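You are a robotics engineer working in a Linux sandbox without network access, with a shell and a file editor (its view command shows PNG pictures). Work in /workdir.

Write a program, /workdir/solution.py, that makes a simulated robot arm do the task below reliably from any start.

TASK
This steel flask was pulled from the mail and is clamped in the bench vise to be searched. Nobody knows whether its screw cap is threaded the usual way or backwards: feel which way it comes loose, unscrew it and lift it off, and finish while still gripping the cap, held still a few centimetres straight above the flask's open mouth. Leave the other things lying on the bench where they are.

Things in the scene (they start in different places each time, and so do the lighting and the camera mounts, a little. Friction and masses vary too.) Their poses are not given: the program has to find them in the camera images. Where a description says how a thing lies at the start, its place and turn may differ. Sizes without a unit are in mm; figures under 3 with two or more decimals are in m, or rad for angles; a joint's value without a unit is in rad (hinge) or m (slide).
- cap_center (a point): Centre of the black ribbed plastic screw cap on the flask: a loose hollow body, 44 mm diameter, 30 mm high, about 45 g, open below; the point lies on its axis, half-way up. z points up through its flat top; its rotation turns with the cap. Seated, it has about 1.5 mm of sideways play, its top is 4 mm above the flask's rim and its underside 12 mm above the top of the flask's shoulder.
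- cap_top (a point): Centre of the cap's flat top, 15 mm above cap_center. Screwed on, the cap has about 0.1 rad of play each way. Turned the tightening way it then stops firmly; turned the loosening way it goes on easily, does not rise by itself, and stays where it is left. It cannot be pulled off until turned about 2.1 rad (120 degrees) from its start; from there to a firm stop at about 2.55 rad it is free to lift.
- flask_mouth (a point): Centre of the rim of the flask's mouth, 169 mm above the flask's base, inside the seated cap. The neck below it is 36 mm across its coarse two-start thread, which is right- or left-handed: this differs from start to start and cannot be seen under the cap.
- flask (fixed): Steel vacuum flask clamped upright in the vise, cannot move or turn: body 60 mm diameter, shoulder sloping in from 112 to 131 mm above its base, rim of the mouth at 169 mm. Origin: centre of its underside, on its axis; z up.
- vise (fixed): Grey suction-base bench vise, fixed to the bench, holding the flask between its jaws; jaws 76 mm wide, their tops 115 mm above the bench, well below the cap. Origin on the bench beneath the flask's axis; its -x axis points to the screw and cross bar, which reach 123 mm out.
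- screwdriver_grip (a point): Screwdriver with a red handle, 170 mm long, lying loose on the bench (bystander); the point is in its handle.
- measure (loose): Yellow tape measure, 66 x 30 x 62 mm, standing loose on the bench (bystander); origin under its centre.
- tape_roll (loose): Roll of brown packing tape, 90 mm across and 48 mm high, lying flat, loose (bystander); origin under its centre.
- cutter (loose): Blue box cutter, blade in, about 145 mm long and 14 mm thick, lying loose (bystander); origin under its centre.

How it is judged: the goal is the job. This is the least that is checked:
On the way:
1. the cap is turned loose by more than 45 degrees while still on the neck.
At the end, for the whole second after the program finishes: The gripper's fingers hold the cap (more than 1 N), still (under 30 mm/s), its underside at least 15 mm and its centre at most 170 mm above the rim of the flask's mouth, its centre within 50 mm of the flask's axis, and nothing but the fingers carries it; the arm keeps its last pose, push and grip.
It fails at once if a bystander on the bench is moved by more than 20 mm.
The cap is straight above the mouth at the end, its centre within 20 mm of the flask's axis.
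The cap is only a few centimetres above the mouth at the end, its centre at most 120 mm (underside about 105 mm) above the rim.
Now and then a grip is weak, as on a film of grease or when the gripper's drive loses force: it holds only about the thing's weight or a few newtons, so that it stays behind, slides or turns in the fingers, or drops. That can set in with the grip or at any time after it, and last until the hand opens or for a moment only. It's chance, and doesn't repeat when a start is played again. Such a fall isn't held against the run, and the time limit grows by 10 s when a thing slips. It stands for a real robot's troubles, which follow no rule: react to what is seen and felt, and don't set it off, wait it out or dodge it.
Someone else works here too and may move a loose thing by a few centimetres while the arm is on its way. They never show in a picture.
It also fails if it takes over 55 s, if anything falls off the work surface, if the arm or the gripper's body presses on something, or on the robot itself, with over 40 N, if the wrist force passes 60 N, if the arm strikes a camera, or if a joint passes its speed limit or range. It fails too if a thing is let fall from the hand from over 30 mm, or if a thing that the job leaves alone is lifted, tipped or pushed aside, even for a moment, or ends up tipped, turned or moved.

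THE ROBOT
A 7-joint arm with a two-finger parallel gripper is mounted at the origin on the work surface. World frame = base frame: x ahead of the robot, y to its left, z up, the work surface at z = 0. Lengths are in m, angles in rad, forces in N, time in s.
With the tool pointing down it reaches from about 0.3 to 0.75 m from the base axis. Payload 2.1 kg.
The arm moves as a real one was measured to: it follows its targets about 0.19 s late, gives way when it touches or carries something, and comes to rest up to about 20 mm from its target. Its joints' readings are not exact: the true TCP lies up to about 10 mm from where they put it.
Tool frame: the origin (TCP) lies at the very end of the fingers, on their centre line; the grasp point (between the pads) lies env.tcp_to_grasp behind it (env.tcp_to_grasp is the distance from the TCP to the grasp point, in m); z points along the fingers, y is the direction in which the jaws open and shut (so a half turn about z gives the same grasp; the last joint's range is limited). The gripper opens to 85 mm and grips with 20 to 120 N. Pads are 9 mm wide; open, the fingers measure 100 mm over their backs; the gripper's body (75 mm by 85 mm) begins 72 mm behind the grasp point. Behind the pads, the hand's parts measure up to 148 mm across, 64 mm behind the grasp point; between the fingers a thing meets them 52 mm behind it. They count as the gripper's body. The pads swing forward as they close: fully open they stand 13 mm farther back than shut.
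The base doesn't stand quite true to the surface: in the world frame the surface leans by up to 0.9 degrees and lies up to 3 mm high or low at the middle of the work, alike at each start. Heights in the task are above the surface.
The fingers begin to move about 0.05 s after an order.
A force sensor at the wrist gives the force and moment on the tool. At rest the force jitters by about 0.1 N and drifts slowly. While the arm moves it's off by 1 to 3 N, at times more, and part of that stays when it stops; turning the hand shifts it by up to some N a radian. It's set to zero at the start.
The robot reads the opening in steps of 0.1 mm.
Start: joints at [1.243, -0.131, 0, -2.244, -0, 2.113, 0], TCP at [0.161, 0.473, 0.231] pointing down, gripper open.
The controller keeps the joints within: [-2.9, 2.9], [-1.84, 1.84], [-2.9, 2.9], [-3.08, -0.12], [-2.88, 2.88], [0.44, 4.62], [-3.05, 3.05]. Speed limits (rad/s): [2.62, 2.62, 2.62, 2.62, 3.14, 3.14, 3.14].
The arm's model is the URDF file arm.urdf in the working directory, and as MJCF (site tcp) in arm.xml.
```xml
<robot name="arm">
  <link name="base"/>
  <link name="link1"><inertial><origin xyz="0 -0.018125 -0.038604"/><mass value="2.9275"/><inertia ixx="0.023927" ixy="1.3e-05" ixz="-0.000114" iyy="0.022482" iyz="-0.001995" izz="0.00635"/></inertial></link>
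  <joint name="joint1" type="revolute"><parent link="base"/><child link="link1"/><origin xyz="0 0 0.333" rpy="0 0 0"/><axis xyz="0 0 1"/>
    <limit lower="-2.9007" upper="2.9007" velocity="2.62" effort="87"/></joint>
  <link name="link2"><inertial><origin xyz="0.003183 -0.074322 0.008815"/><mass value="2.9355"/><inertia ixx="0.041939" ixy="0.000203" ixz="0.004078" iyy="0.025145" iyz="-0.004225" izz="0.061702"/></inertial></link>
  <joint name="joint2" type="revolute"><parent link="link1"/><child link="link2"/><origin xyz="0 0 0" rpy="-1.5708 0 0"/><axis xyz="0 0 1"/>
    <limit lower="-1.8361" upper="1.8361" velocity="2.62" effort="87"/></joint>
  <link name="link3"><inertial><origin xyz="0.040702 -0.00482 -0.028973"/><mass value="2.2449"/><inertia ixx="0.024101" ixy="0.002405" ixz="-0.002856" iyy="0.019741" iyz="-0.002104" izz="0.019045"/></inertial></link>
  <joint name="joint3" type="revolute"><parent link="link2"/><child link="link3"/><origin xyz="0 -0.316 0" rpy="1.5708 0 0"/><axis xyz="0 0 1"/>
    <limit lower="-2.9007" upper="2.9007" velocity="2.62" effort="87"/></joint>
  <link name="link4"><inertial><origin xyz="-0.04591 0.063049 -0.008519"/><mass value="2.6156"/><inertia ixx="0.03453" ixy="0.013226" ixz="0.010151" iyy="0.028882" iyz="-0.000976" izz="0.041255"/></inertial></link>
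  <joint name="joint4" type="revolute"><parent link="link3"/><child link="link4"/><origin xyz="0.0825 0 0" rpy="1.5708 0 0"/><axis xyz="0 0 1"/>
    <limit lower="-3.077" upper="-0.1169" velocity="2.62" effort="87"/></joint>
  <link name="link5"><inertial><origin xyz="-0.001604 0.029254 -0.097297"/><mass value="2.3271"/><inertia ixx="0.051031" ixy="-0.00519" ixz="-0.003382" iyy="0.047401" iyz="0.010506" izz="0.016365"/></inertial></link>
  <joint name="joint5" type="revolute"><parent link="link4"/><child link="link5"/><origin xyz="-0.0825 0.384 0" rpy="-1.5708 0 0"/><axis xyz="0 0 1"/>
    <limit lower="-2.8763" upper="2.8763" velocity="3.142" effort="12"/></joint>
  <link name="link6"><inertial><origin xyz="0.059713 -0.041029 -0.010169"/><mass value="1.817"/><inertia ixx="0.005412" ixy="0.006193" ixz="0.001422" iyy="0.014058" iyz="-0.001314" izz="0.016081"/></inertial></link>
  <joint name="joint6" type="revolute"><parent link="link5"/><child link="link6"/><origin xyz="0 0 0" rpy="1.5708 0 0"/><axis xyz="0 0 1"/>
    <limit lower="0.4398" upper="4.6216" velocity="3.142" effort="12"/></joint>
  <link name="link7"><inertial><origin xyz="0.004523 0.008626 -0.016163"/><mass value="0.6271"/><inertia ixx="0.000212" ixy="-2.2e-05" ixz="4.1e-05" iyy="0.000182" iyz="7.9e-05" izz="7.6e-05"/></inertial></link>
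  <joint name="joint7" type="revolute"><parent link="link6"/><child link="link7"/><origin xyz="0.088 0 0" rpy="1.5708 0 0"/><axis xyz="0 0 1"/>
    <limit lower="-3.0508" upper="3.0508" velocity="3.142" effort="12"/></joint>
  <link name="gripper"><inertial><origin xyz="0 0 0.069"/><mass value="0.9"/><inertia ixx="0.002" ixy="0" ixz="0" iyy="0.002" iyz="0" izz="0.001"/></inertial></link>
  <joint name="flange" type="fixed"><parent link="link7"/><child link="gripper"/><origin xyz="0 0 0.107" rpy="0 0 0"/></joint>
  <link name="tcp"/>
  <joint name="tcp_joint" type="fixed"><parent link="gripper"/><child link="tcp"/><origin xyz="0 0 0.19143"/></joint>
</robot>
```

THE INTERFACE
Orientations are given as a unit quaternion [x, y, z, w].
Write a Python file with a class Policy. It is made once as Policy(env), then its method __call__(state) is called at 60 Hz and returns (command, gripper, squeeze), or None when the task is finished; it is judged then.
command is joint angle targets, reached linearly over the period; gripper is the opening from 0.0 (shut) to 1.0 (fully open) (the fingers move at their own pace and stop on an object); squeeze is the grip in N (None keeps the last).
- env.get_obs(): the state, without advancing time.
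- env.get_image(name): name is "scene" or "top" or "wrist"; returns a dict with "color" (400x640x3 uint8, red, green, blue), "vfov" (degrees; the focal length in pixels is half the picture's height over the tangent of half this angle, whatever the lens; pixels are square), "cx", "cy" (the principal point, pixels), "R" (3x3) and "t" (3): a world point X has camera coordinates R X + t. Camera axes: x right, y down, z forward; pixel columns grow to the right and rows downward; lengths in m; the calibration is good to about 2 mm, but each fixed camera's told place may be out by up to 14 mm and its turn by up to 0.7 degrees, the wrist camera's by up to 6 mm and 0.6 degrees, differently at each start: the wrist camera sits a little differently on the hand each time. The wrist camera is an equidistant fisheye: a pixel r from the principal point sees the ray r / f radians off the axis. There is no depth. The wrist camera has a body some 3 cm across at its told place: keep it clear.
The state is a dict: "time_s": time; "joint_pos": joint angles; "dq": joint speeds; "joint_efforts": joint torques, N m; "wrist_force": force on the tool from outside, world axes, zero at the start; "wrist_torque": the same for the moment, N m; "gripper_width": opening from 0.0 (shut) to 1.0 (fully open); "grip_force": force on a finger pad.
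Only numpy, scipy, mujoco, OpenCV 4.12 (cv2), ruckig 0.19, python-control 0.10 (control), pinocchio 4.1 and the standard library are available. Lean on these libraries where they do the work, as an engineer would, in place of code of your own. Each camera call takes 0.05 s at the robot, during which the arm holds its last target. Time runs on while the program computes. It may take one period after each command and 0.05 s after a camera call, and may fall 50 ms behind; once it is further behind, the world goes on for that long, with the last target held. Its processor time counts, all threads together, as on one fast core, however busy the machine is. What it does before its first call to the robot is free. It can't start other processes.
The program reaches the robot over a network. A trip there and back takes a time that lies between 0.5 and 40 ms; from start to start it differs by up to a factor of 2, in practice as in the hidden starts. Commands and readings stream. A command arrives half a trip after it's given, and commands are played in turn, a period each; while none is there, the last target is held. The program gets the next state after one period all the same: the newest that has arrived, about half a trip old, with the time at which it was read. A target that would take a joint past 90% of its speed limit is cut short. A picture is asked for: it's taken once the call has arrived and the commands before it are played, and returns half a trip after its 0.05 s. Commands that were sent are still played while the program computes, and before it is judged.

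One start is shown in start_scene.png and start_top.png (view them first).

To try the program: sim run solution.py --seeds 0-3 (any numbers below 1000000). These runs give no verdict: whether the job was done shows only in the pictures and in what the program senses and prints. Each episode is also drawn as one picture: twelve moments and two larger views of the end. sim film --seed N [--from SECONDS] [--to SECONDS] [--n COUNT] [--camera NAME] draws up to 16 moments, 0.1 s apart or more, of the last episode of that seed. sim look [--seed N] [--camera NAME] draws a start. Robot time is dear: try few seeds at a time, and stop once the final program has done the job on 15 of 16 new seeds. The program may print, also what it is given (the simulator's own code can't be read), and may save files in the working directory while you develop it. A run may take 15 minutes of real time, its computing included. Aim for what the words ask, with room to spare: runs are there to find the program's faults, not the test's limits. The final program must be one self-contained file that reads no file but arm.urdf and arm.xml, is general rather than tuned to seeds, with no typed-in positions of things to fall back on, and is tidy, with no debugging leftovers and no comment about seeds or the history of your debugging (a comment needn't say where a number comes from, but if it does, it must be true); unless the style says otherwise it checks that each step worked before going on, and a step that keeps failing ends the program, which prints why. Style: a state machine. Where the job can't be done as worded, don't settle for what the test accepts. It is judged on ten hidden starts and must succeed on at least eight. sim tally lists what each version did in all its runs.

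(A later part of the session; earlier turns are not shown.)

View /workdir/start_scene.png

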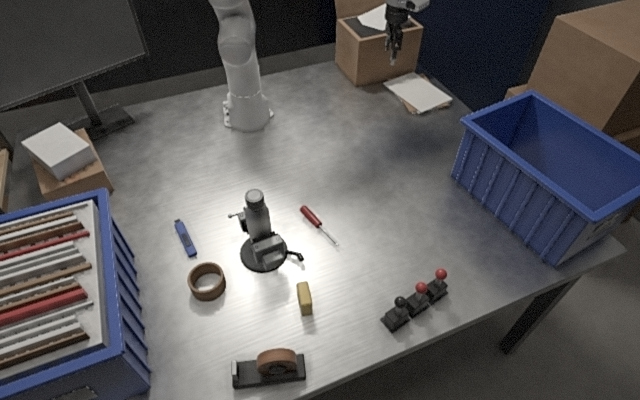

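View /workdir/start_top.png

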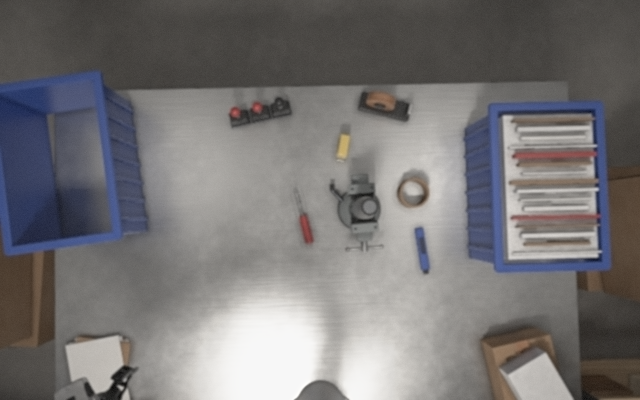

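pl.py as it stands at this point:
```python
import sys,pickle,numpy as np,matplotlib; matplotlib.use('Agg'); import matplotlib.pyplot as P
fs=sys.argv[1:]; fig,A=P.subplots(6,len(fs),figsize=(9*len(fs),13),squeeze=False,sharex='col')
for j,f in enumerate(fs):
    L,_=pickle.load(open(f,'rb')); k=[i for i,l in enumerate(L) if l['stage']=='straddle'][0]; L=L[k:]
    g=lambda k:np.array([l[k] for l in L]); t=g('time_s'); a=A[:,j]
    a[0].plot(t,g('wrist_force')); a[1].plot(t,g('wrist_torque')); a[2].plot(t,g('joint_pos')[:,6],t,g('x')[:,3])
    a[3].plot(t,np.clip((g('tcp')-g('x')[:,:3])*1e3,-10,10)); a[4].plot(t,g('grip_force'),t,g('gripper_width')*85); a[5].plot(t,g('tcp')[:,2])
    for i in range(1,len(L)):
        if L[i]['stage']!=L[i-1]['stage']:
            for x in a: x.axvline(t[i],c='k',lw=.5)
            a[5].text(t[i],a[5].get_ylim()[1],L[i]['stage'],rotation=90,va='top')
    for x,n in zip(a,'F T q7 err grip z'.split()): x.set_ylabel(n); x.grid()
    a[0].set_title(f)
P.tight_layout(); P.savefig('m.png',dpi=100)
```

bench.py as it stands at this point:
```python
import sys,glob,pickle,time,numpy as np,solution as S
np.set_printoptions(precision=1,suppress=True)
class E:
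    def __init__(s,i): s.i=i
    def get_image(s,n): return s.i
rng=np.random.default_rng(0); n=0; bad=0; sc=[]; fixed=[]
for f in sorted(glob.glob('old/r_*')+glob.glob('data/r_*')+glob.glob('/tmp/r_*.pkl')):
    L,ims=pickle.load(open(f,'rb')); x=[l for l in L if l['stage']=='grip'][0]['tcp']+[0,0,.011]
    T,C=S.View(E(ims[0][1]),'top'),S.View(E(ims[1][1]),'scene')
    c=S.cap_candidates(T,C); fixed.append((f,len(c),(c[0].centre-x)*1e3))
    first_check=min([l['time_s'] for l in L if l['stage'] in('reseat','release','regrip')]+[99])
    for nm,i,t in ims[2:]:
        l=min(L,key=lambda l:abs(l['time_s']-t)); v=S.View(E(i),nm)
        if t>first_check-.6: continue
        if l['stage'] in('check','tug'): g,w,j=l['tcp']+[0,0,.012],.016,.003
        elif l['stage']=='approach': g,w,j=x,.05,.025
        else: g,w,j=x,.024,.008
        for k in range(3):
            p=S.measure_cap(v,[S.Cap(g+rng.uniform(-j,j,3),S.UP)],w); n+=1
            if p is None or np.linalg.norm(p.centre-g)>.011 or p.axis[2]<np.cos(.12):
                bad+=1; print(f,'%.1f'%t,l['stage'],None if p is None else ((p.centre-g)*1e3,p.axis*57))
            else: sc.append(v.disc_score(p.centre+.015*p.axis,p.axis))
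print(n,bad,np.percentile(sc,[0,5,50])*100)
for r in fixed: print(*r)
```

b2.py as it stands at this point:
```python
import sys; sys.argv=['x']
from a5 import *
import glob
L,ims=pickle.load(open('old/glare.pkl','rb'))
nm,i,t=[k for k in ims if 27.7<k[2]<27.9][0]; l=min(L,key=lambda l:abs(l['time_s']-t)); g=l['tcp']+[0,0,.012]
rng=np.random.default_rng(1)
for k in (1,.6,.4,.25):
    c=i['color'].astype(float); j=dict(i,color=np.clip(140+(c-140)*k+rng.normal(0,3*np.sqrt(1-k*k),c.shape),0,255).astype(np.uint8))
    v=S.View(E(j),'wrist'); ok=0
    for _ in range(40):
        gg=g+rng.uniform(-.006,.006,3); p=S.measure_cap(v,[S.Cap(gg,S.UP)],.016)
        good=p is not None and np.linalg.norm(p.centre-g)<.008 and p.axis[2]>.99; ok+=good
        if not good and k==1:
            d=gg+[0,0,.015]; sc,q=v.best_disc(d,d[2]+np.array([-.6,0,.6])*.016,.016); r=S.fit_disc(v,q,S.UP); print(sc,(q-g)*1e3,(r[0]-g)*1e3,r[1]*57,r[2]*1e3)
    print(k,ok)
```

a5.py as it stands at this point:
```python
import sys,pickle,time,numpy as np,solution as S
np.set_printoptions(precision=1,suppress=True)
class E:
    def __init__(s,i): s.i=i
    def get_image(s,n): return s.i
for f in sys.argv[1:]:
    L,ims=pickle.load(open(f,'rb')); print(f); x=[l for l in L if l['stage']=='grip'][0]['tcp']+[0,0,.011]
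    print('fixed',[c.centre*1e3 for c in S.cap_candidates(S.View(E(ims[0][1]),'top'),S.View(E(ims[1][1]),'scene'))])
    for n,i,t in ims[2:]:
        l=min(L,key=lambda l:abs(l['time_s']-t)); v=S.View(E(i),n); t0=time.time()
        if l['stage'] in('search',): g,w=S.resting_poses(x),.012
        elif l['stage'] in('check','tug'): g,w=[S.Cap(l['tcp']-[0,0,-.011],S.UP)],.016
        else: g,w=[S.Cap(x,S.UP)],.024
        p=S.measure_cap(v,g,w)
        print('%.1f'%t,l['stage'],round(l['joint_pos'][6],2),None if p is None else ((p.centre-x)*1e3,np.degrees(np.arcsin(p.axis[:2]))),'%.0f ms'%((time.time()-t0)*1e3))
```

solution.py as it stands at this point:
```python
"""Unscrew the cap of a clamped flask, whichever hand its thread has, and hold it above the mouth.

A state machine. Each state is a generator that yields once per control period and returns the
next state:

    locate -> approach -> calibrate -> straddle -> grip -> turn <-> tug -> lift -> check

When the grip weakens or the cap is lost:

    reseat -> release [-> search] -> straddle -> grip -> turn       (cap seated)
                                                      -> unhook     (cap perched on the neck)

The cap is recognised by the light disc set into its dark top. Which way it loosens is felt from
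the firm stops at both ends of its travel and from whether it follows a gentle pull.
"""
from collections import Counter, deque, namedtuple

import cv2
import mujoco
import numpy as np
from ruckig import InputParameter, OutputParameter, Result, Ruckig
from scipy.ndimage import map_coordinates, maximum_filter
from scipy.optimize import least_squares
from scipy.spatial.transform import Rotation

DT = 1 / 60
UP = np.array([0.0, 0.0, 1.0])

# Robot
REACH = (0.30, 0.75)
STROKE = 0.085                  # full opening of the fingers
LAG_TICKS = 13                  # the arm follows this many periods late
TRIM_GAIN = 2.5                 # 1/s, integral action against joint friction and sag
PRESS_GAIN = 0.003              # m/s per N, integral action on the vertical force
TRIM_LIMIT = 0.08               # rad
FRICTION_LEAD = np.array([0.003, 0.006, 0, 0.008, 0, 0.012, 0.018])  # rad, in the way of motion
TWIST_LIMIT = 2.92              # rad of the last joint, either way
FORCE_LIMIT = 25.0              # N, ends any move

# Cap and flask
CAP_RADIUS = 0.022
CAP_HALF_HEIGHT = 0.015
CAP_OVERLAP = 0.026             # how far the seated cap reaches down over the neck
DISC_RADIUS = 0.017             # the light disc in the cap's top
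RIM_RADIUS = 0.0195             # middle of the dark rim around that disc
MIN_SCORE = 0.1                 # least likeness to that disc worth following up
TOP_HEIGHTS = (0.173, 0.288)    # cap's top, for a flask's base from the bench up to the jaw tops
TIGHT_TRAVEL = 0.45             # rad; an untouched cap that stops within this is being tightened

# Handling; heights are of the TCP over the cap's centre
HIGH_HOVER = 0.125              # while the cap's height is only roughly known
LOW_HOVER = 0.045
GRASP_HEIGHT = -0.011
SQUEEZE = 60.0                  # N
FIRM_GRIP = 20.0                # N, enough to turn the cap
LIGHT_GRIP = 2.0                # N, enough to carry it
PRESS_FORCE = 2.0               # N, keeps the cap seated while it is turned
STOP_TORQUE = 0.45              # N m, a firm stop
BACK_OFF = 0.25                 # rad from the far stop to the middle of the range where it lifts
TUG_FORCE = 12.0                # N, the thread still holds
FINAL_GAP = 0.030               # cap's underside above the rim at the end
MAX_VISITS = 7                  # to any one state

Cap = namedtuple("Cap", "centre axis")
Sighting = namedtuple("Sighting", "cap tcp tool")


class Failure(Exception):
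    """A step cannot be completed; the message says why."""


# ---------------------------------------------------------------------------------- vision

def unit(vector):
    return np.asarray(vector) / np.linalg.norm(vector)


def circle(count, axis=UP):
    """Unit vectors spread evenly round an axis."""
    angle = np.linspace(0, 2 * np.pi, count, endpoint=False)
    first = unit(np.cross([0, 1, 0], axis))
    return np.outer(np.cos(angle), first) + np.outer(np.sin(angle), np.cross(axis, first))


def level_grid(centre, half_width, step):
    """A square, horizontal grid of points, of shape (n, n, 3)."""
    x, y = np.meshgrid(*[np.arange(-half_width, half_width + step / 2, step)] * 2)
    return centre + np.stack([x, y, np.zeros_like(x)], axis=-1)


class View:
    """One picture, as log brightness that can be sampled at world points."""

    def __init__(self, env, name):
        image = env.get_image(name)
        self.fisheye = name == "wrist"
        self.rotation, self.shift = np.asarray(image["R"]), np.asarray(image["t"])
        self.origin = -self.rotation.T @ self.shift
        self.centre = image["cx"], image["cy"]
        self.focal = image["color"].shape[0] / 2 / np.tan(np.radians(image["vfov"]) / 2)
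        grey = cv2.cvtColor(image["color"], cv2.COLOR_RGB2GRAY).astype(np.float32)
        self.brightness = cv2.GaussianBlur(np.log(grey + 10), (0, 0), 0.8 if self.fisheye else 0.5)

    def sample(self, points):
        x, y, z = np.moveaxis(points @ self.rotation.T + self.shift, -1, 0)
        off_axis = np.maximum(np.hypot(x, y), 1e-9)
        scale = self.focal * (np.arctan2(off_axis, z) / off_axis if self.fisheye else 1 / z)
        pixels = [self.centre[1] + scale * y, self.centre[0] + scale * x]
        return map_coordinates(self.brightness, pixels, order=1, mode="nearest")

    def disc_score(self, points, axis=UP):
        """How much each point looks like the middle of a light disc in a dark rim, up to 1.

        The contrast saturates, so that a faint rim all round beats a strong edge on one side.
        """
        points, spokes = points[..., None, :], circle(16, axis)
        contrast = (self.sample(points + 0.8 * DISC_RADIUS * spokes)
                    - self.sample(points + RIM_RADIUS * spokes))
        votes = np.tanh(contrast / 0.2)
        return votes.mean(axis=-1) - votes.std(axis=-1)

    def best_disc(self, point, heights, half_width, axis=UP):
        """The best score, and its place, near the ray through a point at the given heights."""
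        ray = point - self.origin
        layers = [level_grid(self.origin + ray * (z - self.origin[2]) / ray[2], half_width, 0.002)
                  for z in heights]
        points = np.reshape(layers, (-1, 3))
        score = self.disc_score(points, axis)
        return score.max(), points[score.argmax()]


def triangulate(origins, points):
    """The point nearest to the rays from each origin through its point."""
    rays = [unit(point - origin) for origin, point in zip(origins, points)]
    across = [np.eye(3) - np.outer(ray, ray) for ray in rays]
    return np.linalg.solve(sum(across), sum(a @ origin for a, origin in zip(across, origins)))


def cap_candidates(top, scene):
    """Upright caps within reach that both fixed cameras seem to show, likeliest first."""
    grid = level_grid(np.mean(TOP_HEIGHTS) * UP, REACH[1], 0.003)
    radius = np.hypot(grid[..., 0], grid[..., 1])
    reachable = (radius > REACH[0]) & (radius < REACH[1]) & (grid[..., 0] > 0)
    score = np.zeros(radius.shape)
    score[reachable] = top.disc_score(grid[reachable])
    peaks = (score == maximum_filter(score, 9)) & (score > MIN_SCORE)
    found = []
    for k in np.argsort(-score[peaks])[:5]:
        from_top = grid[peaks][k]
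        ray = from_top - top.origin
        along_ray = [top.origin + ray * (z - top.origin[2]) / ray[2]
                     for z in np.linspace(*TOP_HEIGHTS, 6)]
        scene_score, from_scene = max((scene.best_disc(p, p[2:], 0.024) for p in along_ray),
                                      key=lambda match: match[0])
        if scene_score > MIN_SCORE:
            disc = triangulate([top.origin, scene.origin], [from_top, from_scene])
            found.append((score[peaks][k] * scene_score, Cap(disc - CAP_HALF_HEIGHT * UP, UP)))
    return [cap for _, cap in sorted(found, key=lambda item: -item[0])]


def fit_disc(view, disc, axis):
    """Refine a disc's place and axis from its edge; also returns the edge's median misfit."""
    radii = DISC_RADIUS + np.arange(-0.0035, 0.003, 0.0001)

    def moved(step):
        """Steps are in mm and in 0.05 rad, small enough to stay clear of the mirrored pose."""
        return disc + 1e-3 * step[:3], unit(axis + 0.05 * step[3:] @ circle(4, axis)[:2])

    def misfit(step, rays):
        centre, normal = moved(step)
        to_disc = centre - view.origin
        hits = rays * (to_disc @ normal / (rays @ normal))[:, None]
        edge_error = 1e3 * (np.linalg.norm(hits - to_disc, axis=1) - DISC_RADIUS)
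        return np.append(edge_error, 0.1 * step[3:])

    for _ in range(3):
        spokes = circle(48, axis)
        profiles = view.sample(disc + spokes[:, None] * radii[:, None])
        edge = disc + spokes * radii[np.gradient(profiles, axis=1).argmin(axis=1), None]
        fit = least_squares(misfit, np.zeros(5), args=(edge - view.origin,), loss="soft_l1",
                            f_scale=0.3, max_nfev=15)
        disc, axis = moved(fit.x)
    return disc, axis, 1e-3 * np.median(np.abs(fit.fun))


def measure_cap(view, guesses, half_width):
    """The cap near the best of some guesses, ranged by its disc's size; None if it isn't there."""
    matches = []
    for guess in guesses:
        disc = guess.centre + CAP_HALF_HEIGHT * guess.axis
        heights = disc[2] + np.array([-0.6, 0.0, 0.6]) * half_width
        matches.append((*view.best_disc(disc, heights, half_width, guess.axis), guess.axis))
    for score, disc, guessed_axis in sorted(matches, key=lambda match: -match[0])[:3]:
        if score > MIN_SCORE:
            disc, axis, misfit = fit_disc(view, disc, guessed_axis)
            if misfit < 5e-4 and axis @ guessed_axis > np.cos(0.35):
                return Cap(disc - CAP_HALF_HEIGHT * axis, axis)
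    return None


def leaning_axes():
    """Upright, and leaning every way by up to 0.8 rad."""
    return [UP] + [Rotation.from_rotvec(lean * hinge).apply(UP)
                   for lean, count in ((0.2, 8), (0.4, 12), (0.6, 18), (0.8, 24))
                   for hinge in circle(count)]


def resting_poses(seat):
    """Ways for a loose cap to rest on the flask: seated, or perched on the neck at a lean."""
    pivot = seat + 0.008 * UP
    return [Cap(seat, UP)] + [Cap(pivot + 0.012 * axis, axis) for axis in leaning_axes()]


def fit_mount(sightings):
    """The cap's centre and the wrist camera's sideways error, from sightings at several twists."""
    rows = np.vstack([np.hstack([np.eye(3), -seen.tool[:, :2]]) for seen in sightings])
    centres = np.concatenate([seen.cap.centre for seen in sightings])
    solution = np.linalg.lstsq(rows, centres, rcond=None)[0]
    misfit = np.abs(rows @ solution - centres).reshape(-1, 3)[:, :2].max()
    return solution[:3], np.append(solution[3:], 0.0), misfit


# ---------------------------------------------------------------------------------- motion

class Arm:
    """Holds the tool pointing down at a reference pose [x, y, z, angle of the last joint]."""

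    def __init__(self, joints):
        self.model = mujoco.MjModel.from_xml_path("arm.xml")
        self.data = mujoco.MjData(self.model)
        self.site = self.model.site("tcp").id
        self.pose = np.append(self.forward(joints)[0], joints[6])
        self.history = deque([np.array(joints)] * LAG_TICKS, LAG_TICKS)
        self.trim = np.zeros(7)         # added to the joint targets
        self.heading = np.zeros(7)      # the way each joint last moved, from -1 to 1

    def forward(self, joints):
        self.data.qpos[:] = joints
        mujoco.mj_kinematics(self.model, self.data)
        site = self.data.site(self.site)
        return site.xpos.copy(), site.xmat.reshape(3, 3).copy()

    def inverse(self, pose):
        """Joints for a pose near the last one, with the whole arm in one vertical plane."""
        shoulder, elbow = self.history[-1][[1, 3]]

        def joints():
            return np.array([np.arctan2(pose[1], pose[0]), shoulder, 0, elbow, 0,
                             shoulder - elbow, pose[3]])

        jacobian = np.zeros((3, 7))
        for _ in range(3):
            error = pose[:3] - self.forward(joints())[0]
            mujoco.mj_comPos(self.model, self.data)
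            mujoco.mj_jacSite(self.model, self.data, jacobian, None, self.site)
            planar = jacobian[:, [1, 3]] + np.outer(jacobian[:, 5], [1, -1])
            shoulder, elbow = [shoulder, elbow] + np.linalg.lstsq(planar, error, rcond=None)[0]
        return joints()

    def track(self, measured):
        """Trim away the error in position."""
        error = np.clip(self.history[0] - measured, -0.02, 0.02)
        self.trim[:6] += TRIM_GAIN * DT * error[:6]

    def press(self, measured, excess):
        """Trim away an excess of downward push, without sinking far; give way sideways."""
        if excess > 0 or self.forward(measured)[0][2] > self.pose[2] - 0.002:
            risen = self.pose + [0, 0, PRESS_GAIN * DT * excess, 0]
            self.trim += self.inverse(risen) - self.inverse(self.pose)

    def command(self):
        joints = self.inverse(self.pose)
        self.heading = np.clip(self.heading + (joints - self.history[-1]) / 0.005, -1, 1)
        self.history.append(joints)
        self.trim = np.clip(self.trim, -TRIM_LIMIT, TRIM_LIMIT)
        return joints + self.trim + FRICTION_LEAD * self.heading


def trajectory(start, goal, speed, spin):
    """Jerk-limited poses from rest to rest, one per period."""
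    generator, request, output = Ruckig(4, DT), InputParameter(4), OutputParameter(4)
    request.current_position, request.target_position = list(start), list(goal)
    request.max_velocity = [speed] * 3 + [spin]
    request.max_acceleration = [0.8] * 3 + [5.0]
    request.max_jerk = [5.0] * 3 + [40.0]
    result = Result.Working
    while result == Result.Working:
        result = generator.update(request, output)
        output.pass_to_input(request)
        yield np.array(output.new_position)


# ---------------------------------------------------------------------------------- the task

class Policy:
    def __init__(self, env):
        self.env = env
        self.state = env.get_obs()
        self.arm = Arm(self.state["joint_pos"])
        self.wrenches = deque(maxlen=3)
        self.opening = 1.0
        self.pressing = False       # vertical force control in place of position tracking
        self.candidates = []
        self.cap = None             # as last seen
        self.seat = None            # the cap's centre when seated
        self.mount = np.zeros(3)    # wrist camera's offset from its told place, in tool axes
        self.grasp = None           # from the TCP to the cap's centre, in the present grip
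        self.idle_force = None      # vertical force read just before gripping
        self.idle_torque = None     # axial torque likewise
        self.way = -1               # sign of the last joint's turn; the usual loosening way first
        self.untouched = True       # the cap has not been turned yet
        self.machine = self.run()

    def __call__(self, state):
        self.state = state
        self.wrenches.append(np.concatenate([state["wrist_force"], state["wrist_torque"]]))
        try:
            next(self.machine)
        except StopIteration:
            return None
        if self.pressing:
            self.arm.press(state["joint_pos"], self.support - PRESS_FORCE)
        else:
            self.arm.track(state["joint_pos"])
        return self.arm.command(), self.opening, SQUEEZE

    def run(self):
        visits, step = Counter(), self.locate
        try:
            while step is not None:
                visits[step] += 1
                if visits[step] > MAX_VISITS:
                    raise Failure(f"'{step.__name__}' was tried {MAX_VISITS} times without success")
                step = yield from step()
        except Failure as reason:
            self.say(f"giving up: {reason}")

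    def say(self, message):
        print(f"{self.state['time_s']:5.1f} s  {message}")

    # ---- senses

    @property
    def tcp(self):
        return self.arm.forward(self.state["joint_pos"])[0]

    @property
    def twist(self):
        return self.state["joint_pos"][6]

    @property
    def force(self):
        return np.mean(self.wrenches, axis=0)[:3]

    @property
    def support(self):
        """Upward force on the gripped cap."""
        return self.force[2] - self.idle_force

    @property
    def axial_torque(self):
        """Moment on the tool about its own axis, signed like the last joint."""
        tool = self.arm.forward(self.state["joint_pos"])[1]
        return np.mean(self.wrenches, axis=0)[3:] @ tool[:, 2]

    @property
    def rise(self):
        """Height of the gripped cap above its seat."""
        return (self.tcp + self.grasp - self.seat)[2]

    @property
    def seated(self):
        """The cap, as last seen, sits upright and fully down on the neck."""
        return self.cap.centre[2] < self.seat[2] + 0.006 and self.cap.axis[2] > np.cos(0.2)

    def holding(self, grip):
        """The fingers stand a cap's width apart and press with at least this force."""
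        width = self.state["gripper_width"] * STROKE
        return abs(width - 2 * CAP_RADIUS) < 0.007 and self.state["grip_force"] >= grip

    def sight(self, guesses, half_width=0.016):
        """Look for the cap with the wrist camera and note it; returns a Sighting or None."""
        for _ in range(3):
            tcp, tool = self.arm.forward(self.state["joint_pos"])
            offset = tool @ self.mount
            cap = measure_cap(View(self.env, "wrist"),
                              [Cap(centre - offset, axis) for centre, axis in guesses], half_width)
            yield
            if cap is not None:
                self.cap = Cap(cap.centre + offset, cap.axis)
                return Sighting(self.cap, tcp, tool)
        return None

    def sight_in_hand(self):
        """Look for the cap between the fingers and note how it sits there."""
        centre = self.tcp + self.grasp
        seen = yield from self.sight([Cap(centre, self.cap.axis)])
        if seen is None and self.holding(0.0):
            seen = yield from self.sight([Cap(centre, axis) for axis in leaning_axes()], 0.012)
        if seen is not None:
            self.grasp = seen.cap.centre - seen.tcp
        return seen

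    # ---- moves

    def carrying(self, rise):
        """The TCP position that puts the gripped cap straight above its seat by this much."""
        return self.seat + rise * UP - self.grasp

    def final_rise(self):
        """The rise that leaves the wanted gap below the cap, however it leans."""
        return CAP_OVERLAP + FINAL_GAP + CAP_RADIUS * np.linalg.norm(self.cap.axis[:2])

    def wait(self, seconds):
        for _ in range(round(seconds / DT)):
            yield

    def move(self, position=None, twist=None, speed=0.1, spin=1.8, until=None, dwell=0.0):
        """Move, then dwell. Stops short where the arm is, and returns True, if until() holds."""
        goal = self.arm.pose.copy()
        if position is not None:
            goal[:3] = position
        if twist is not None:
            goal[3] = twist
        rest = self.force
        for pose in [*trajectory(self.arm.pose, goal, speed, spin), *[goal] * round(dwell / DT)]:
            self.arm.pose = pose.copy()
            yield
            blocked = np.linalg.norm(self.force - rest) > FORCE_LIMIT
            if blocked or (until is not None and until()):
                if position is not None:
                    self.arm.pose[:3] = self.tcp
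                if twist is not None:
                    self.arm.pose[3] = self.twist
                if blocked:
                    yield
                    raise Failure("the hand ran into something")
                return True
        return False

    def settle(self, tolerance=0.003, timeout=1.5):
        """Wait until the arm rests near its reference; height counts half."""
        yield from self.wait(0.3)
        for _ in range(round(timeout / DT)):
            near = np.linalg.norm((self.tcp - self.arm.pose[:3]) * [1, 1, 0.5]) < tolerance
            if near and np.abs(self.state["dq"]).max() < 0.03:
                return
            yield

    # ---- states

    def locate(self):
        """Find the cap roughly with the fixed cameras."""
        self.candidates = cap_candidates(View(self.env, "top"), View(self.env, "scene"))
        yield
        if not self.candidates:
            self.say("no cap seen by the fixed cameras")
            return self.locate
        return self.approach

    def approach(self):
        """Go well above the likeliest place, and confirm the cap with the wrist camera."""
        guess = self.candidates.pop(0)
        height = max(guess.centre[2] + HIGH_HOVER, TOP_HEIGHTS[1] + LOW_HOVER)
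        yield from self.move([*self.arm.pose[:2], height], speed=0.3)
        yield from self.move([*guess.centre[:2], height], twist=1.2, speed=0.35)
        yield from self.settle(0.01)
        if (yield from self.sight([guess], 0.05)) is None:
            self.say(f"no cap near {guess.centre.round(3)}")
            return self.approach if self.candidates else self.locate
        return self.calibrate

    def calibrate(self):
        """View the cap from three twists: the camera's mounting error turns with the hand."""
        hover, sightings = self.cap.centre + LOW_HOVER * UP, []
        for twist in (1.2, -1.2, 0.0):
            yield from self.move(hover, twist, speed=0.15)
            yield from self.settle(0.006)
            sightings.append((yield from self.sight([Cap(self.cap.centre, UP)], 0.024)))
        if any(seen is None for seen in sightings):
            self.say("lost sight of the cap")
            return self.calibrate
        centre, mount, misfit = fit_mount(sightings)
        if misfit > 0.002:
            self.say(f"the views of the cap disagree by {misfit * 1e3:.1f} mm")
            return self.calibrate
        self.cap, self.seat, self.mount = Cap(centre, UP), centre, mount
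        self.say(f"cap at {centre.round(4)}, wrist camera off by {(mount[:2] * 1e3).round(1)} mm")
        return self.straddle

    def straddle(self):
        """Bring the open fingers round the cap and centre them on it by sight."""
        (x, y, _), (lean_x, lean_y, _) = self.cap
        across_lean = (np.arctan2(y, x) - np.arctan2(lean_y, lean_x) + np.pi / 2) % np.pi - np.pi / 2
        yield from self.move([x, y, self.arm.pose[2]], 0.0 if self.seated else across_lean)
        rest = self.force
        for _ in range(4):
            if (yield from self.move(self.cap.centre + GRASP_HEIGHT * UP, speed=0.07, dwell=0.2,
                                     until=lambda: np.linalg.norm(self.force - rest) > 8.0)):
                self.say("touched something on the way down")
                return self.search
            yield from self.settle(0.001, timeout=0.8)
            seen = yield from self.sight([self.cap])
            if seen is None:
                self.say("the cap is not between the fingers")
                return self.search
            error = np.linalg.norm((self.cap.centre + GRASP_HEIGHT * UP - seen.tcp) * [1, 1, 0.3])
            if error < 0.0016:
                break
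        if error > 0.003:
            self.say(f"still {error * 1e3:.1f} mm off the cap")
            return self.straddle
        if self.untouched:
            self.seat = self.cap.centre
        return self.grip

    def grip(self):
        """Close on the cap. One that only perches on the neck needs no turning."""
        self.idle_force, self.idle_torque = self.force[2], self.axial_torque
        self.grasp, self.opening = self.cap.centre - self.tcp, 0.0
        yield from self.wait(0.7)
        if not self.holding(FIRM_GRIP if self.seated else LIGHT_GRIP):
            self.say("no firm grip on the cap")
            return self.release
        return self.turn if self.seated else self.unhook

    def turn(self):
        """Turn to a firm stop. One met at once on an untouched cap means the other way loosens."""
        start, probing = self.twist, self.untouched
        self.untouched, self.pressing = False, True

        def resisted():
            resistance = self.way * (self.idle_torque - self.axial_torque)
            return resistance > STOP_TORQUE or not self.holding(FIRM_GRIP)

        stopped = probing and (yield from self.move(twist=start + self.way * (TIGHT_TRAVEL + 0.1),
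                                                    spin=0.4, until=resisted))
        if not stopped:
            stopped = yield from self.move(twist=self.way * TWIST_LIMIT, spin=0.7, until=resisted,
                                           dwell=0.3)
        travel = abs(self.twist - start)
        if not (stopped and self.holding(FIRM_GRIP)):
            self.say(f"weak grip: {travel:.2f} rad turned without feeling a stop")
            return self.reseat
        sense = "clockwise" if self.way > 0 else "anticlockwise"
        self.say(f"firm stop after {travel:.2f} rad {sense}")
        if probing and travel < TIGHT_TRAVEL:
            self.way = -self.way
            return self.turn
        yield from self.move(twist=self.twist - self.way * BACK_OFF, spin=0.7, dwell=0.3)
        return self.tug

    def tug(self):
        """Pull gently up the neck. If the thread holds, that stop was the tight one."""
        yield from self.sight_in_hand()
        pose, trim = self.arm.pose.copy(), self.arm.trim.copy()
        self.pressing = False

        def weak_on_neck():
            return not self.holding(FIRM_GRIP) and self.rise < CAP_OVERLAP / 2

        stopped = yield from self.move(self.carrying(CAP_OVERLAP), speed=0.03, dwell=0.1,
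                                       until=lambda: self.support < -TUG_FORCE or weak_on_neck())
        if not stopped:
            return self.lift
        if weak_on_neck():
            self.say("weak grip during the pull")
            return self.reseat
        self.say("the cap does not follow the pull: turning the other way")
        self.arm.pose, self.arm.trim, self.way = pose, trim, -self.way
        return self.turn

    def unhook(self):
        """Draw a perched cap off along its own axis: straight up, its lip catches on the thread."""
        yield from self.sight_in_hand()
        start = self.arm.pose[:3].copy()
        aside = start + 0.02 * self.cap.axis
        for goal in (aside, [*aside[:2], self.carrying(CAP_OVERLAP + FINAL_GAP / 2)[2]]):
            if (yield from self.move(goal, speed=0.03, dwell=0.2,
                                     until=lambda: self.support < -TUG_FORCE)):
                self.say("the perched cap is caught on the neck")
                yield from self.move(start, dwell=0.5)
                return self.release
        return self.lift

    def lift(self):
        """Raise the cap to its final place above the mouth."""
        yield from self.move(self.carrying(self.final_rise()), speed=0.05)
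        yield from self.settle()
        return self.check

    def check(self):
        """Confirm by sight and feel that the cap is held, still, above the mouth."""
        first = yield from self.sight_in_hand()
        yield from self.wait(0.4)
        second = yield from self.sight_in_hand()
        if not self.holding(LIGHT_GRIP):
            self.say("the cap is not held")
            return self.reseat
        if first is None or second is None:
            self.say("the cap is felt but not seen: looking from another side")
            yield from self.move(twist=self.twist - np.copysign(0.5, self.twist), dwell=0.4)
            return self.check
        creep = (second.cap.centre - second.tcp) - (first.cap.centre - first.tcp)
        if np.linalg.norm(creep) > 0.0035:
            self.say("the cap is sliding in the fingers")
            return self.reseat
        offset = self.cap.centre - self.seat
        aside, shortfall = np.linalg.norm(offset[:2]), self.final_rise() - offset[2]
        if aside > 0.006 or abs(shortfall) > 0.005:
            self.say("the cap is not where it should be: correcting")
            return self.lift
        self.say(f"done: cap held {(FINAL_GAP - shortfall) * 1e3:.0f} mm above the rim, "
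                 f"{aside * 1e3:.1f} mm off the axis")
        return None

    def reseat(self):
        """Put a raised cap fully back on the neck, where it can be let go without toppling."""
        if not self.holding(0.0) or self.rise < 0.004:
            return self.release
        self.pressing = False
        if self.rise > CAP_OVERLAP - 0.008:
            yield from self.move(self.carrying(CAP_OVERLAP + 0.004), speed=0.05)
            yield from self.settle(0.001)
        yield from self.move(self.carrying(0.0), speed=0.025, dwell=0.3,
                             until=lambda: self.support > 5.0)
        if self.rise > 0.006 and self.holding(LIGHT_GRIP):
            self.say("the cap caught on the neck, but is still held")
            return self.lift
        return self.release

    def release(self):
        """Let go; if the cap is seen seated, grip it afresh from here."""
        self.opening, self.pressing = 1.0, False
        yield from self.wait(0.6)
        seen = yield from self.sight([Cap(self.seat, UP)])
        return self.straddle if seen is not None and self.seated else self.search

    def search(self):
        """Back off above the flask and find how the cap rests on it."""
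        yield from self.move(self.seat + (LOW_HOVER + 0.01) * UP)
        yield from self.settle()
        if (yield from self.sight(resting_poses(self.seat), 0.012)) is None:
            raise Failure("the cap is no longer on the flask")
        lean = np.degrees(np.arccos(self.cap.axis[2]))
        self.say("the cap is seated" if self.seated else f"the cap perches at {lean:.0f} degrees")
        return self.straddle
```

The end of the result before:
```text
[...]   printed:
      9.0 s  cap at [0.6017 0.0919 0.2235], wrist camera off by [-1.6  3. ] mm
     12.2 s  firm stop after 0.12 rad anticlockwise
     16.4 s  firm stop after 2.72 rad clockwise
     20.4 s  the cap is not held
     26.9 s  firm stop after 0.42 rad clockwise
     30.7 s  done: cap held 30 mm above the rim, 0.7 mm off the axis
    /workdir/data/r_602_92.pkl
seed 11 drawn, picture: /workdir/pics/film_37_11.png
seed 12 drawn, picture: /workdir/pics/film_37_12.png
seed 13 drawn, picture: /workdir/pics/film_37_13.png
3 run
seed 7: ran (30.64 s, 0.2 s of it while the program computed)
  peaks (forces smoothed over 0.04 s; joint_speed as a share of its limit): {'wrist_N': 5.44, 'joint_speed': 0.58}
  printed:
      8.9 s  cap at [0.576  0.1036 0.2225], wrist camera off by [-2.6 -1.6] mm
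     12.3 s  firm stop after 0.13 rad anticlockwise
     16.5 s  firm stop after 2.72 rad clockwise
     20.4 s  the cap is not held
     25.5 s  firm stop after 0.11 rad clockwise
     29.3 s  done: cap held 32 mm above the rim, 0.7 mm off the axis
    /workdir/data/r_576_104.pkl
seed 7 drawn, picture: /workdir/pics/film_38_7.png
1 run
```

```bash
cd /workdir; python pl.py data/r_436_35.pkl data/r_534_117.pkl; cp m.png m1.png; python - <<'E'
import pickle,cv2,numpy as np
L,ims=pickle.load(open('data/r_436_35.pkl','rb')); r=[]; last=0
for n,i,t in ims:
    if t>22 and t-last>.3:
        last=t; c=cv2.resize(i['color'][130:350,200:420,::-1],None,fx=1.4,fy=1.4,interpolation=cv2.INTER_CUBIC); cv2.putText(c,'%.1f'%t,(5,20),0,.6,(0,255,255),1); r.append(c)
r+=[r[0]*0]*(-len(r)%6)
cv2.imwrite('m.png',np.vstack([np.hstack(r[i:i+6]) for i in range(0,len(r),6)]))
E
```

View /workdir/m1.png

View /workdir/m.png

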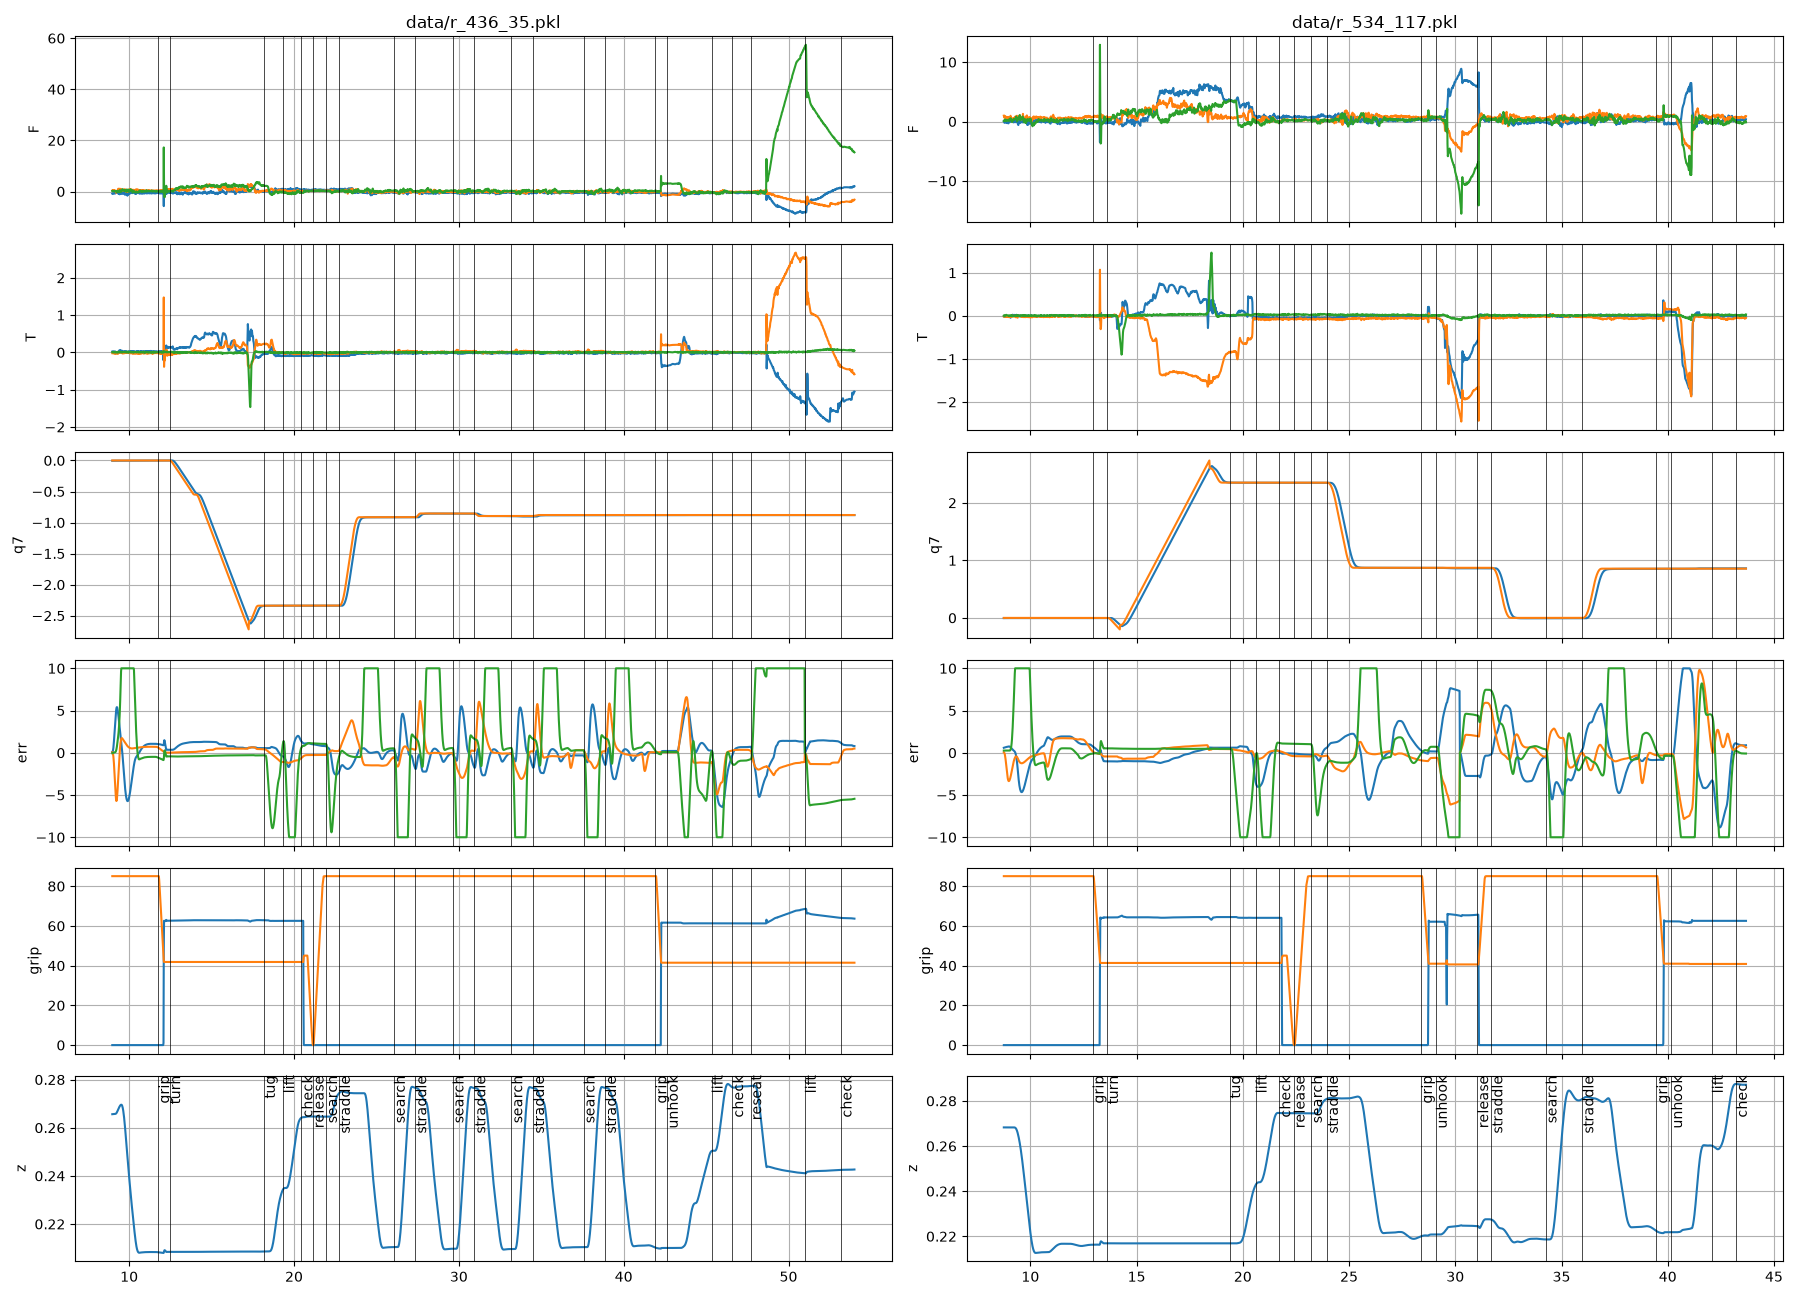

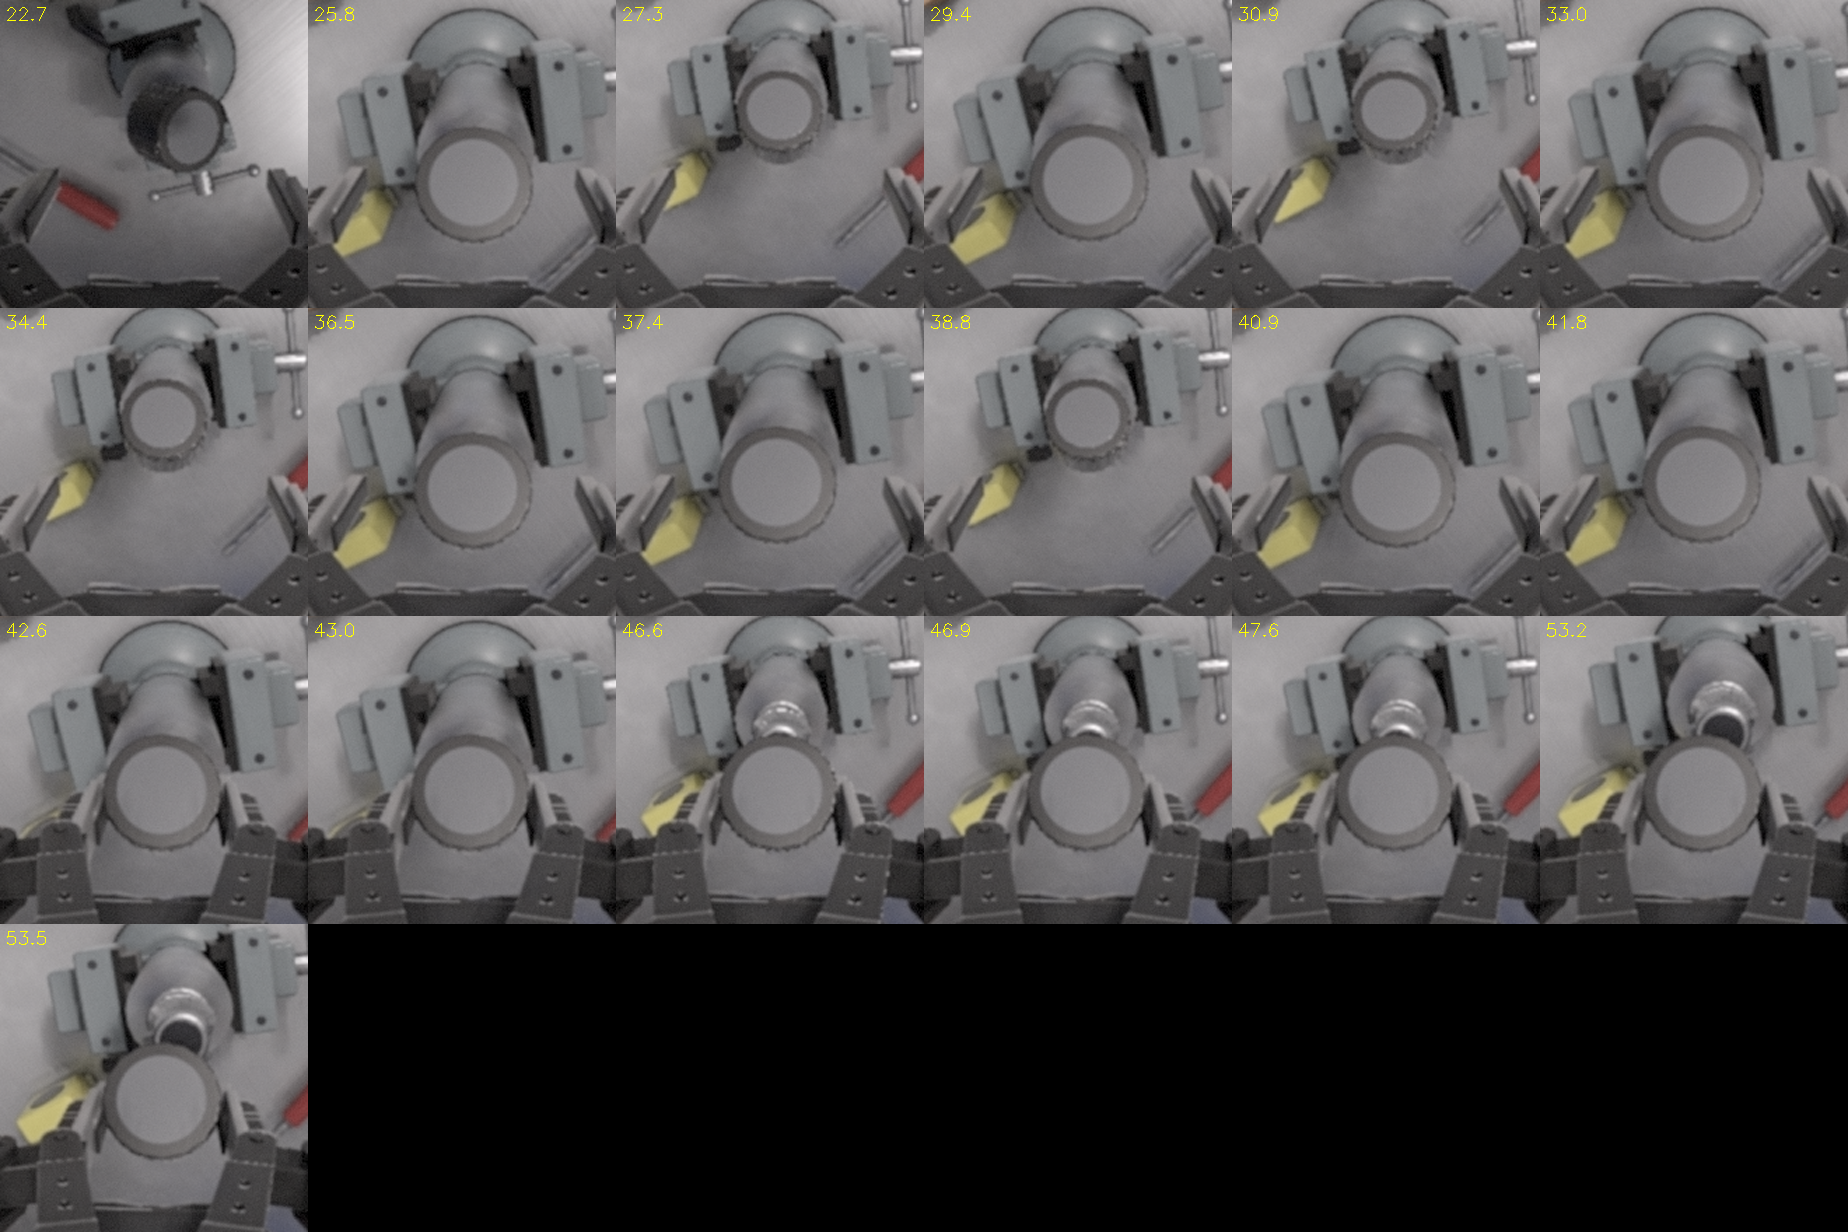

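```bash
cd /workdir; python - <<'E'
s=open('solution.py').read()
def rep(a,b):
    global s
    assert s.count(a)==1,a
    s=s.replace(a,b)
rep('''    """Refine a disc's place and axis from its edge; also returns the edge's median misfit."""
''','''    """Refine a disc's place and axis from its edge; also returns the edge's median misfit.

    Seen face on, the edge says little about the axis, so the given axis is kept as a weak prior.
    """
    prior = axis
''')
rep("return np.append(edge_error, 0.1 * step[3:])","return np.append(edge_error, 6.0 * (normal - prior))")
rep("FORCE_LIMIT = 25.0              # N, ends any move","TRIM_FORCE = 16.0               # N; against more than this, the position is not trimmed\nFORCE_LIMIT = 30.0              # N, ends the program")
rep('''        try:
            next(self.machine)
        except StopIteration:
            return None
        if self.pressing:
            self.arm.press(state["joint_pos"], self.support - PRESS_FORCE)
        else:
''','''        load = np.linalg.norm(self.force)
        if load > FORCE_LIMIT:
            self.say(f"giving up: the hand ran into something, with {load:.0f} N")
            return None
        try:
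            next(self.machine)
        except StopIteration:
            return None
        if self.pressing:
            self.arm.press(state["joint_pos"], self.support - PRESS_FORCE)
        elif load < TRIM_FORCE:
''')
rep('''        rest = self.force
        for pose in''','''        for pose in''')
rep('''            blocked = np.linalg.norm(self.force - rest) > FORCE_LIMIT
            if blocked or (until is not None and until()):
''','''            if until is not None and until():
''')
rep('''                if blocked:
                    yield
                    raise Failure("the hand ran into something")
''','')
rep("return self.cap.centre[2] < self.seat[2] + 0.006 and self.cap.axis[2] > np.cos(0.2)",
    "return np.abs(self.cap.centre - self.seat).max() < 0.006 and self.cap.axis[2] > np.cos(0.2)")
rep('''        if not stopped:
            return self.lift
''','''        if not stopped and self.rise > CAP_OVERLAP / 2:
            return self.lift
''')
rep('''        creep = (second.cap.centre - second.tcp) - (first.cap.centre - first.tcp)
        if np.linalg.norm(creep) > 0.0035:
''','''        before, after = (seen.cap.centre + CAP_HALF_HEIGHT * seen.cap.axis - seen.tcp
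                         for seen in (first, second))
        if np.linalg.norm(after - before) > 0.0035:
''')
rep('''        if self.rise > CAP_OVERLAP - 0.008:
            yield from self.move(self.carrying(CAP_OVERLAP + 0.004), speed=0.05)
            yield from self.settle(0.001)
        yield from self.move(self.carrying(0.0), speed=0.025, dwell=0.3,
                             until=lambda: self.support > 5.0)
''','''
        def landed():
            return self.support > 5.0

        if self.rise > CAP_OVERLAP - 0.008:
            just_clear = self.carrying(self.final_rise() - FINAL_GAP + 0.005)
            if not (yield from self.move(just_clear, speed=0.05, until=landed)):
                yield from self.settle(0.001)
        yield from self.move(self.carrying(0.0), speed=0.025, dwell=0.3, until=landed)
''')
open('solution.py','w').write(s)
E
python bench.py | grep -v 'pkl [0-9] \['; python b2.py; python a5.py /tmp/r_*.pkl | grep search; python - <<'E'
import sys; sys.argv=['x']
from a5 import *
L,ims=pickle.load(open('data/r_436_35.pkl','rb')); seat=[l for l in L if l['stage']=='grip'][0]['tcp']+[0,0,.011]; cap=None
for n,i,t in ims:
    if 22.5<t<43.5:
        l=min(L,key=lambda l:abs(l['time_s']-t)); v=S.View(E(i),n)
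        p=S.measure_cap(v,S.resting_poses(seat),.012) if l['stage']=='search' else S.measure_cap(v,[cap],.016)
        cap=p or cap; print('%.1f'%t,l['stage'],None if p is None else ((p.centre-seat)*1e3,np.degrees(np.arcsin(p.axis[:2]))))
E
```

```text
old/r_575_-73.pkl 4.1 approach (array([  2.3, -10.6,  -6.7]), array([-0.8,  2.3, 56.9]))
old/r_575_-73.pkl 4.1 approach (array([  2.3, -10.6,  -6.7]), array([-0.9,  2.5, 56.9]))
old/r_575_-73.pkl 4.1 approach (array([  2.3, -10.4,  -6.2]), array([-0.7,  2. , 57. ]))
old/r_610_-91.pkl 19.9 check (array([ -6.6,   0.4, -27.7]), array([ 1.5,  0.1, 57. ]))
old/r_610_-91.pkl 19.9 check (array([ -6.5,   0.4, -27.6]), array([ 1.4,  0.2, 57. ]))
old/r_610_-91.pkl 19.9 check (array([ -6.3,   0.4, -27.4]), array([ 0.9,  0.4, 57. ]))
old/r_610_-91.pkl 20.0 check (array([ -6.8,   0.2, -28.1]), array([ 1.6,  0.8, 57. ]))
old/r_610_-91.pkl 20.0 check (array([ -6.3,   0.4, -27.4]), array([ 0.9,  0.4, 57. ]))
old/r_610_-91.pkl 20.0 check None
old/r_610_-91.pkl 20.1 check None
old/r_610_-91.pkl 20.1 check (array([ -6.1,   0.7, -26.8]), array([ 1.2, -0.1, 57. ]))
old/r_610_-91.pkl 20.1 check (array([ -6.1,   0.8, -26.7]), array([ 1.2, -0.4, 57. ]))
old/r_610_-91.pkl 20.2 check (array([ -5.8,   0.7, -26.4]), array([ 0.5,  0.2, 57. ]))
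old/r_610_-91.pkl 20.2 check None
old/r_610_-91.pkl 20.2 check (array([ -5.7,   0.7, -26.3]), array([ 0.4,  0.2, 57. ]))
old/r_610_-91.pkl 20.6 check None
old/r_610_-91.pkl 20.6 check (array([ -6. ,   0.4, -27.1]), array([ 0.1,  0.5, 57. ]))
old/r_610_-91.pkl 20.6 check (array([ -5.7,   0.6, -26.5]), array([-0.2,  0.1, 57. ]))
old/r_610_-91.pkl 21.8 check (array([ -6.6,  -0. , -28. ]), array([ 1.2,  1.7, 57. ]))
old/r_610_-91.pkl 21.8 check (array([ -6.6,  -0.1, -28.1]), array([ 1.3,  1.9, 57. ]))
old/r_610_-91.pkl 21.8 check None
old/r_610_-91.pkl 22.2 check None
old/r_610_-91.pkl 22.2 check (array([ -6.3,   0.7, -27. ]), array([ 1.3, -0.4, 57. ]))
old/r_610_-91.pkl 22.2 check (array([ -6.2,   0.7, -26.9]), array([ 1.4, -0.3, 57. ]))
507 24 [62.6 88.2 97.8]
1 40
0.6 39
0.4 40
0.25 40
27.1 search -0.01 None 135 ms
27.2 search -0.0 None 129 ms
23.2 search -0.01 (array([0.7, 4.7, 3.7]), array([-4.2, 20.2])) 103 ms
23.3 search -0.0 (array([0.7, 4.6, 3.7]), array([-4. , 20.5])) 96 ms
23.0 search 0.0 (array([-0.5,  1.7,  4.5]), array([-5.3, 22.1])) 95 ms
23.1 search -0.0 (array([-0.6,  1.7,  5. ]), array([-5.9, 22.1])) 97 ms
21.4 search -0.0 (array([ 0.9, -1.1, -3. ]), array([-1.5,  0.4])) 98 ms
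35.6 search -0.0 (array([  2.3, -10.2,   6.2]), array([ 14. , -42.9])) 97 ms
35.6 search -0.0 (array([  2. , -10.3,   6.4]), array([ 15.3, -42.1])) 95 ms
22.7 search (array([-11.1,  -3.8,   1.8]), array([-19. , -28.3]))
25.8 straddle None
25.9 straddle (array([-3.4, -4.8, 22.3]), array([-37.1, -18.6]))
26.0 straddle (array([-2.7, -5.9, 21.9]), array([-39.3, -13.7]))
27.3 search (array([-2.2,  0.3,  0.5]), array([-21.2, -27.2]))
29.4 straddle None
29.5 straddle None
29.6 straddle None
30.9 search (array([-2.1,  0.3,  1. ]), array([-20.4, -27.9]))
33.0 straddle None
33.0 straddle None
33.1 straddle None
34.4 search (array([-2.4,  0.3,  1. ]), array([-20.1, -27.7]))
36.5 straddle None
37.4 straddle None
37.4 straddle None
37.5 straddle None
38.8 search (array([-2.6,  0.4,  2.1]), array([-19.8, -29.5]))
40.9 straddle (array([-3.2, -5.1, 21.1]), array([-35. , -15.7]))
41.0 straddle (array([-2.4, -5.8, 22.2]), array([-41.6, -13.7]))
41.0 straddle (array([-2.1, -7.1, 22.5]), array([-43.1,  -9.3]))
41.8 straddle None
42.6 unhook (array([-2.9, -4.8, 23.4]), array([-41.9, -17.8]))
42.7 unhook (array([-4.1, -3.9, 26.5]), array([-42.9, -25.8]))
42.8 unhook (array([-4.3, -4.4, 28. ]), array([-43.1, -24.5]))
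42.8 unhook (array([-4.4, -4.3, 28.1]), array([-43.1, -25.3]))
43.0 unhook (array([-4.4, -4.1, 28. ]), array([-43. , -26.7]))
43.1 unhook (array([-4.5, -3.7, 27.8]), array([-42.7, -27.9]))
```

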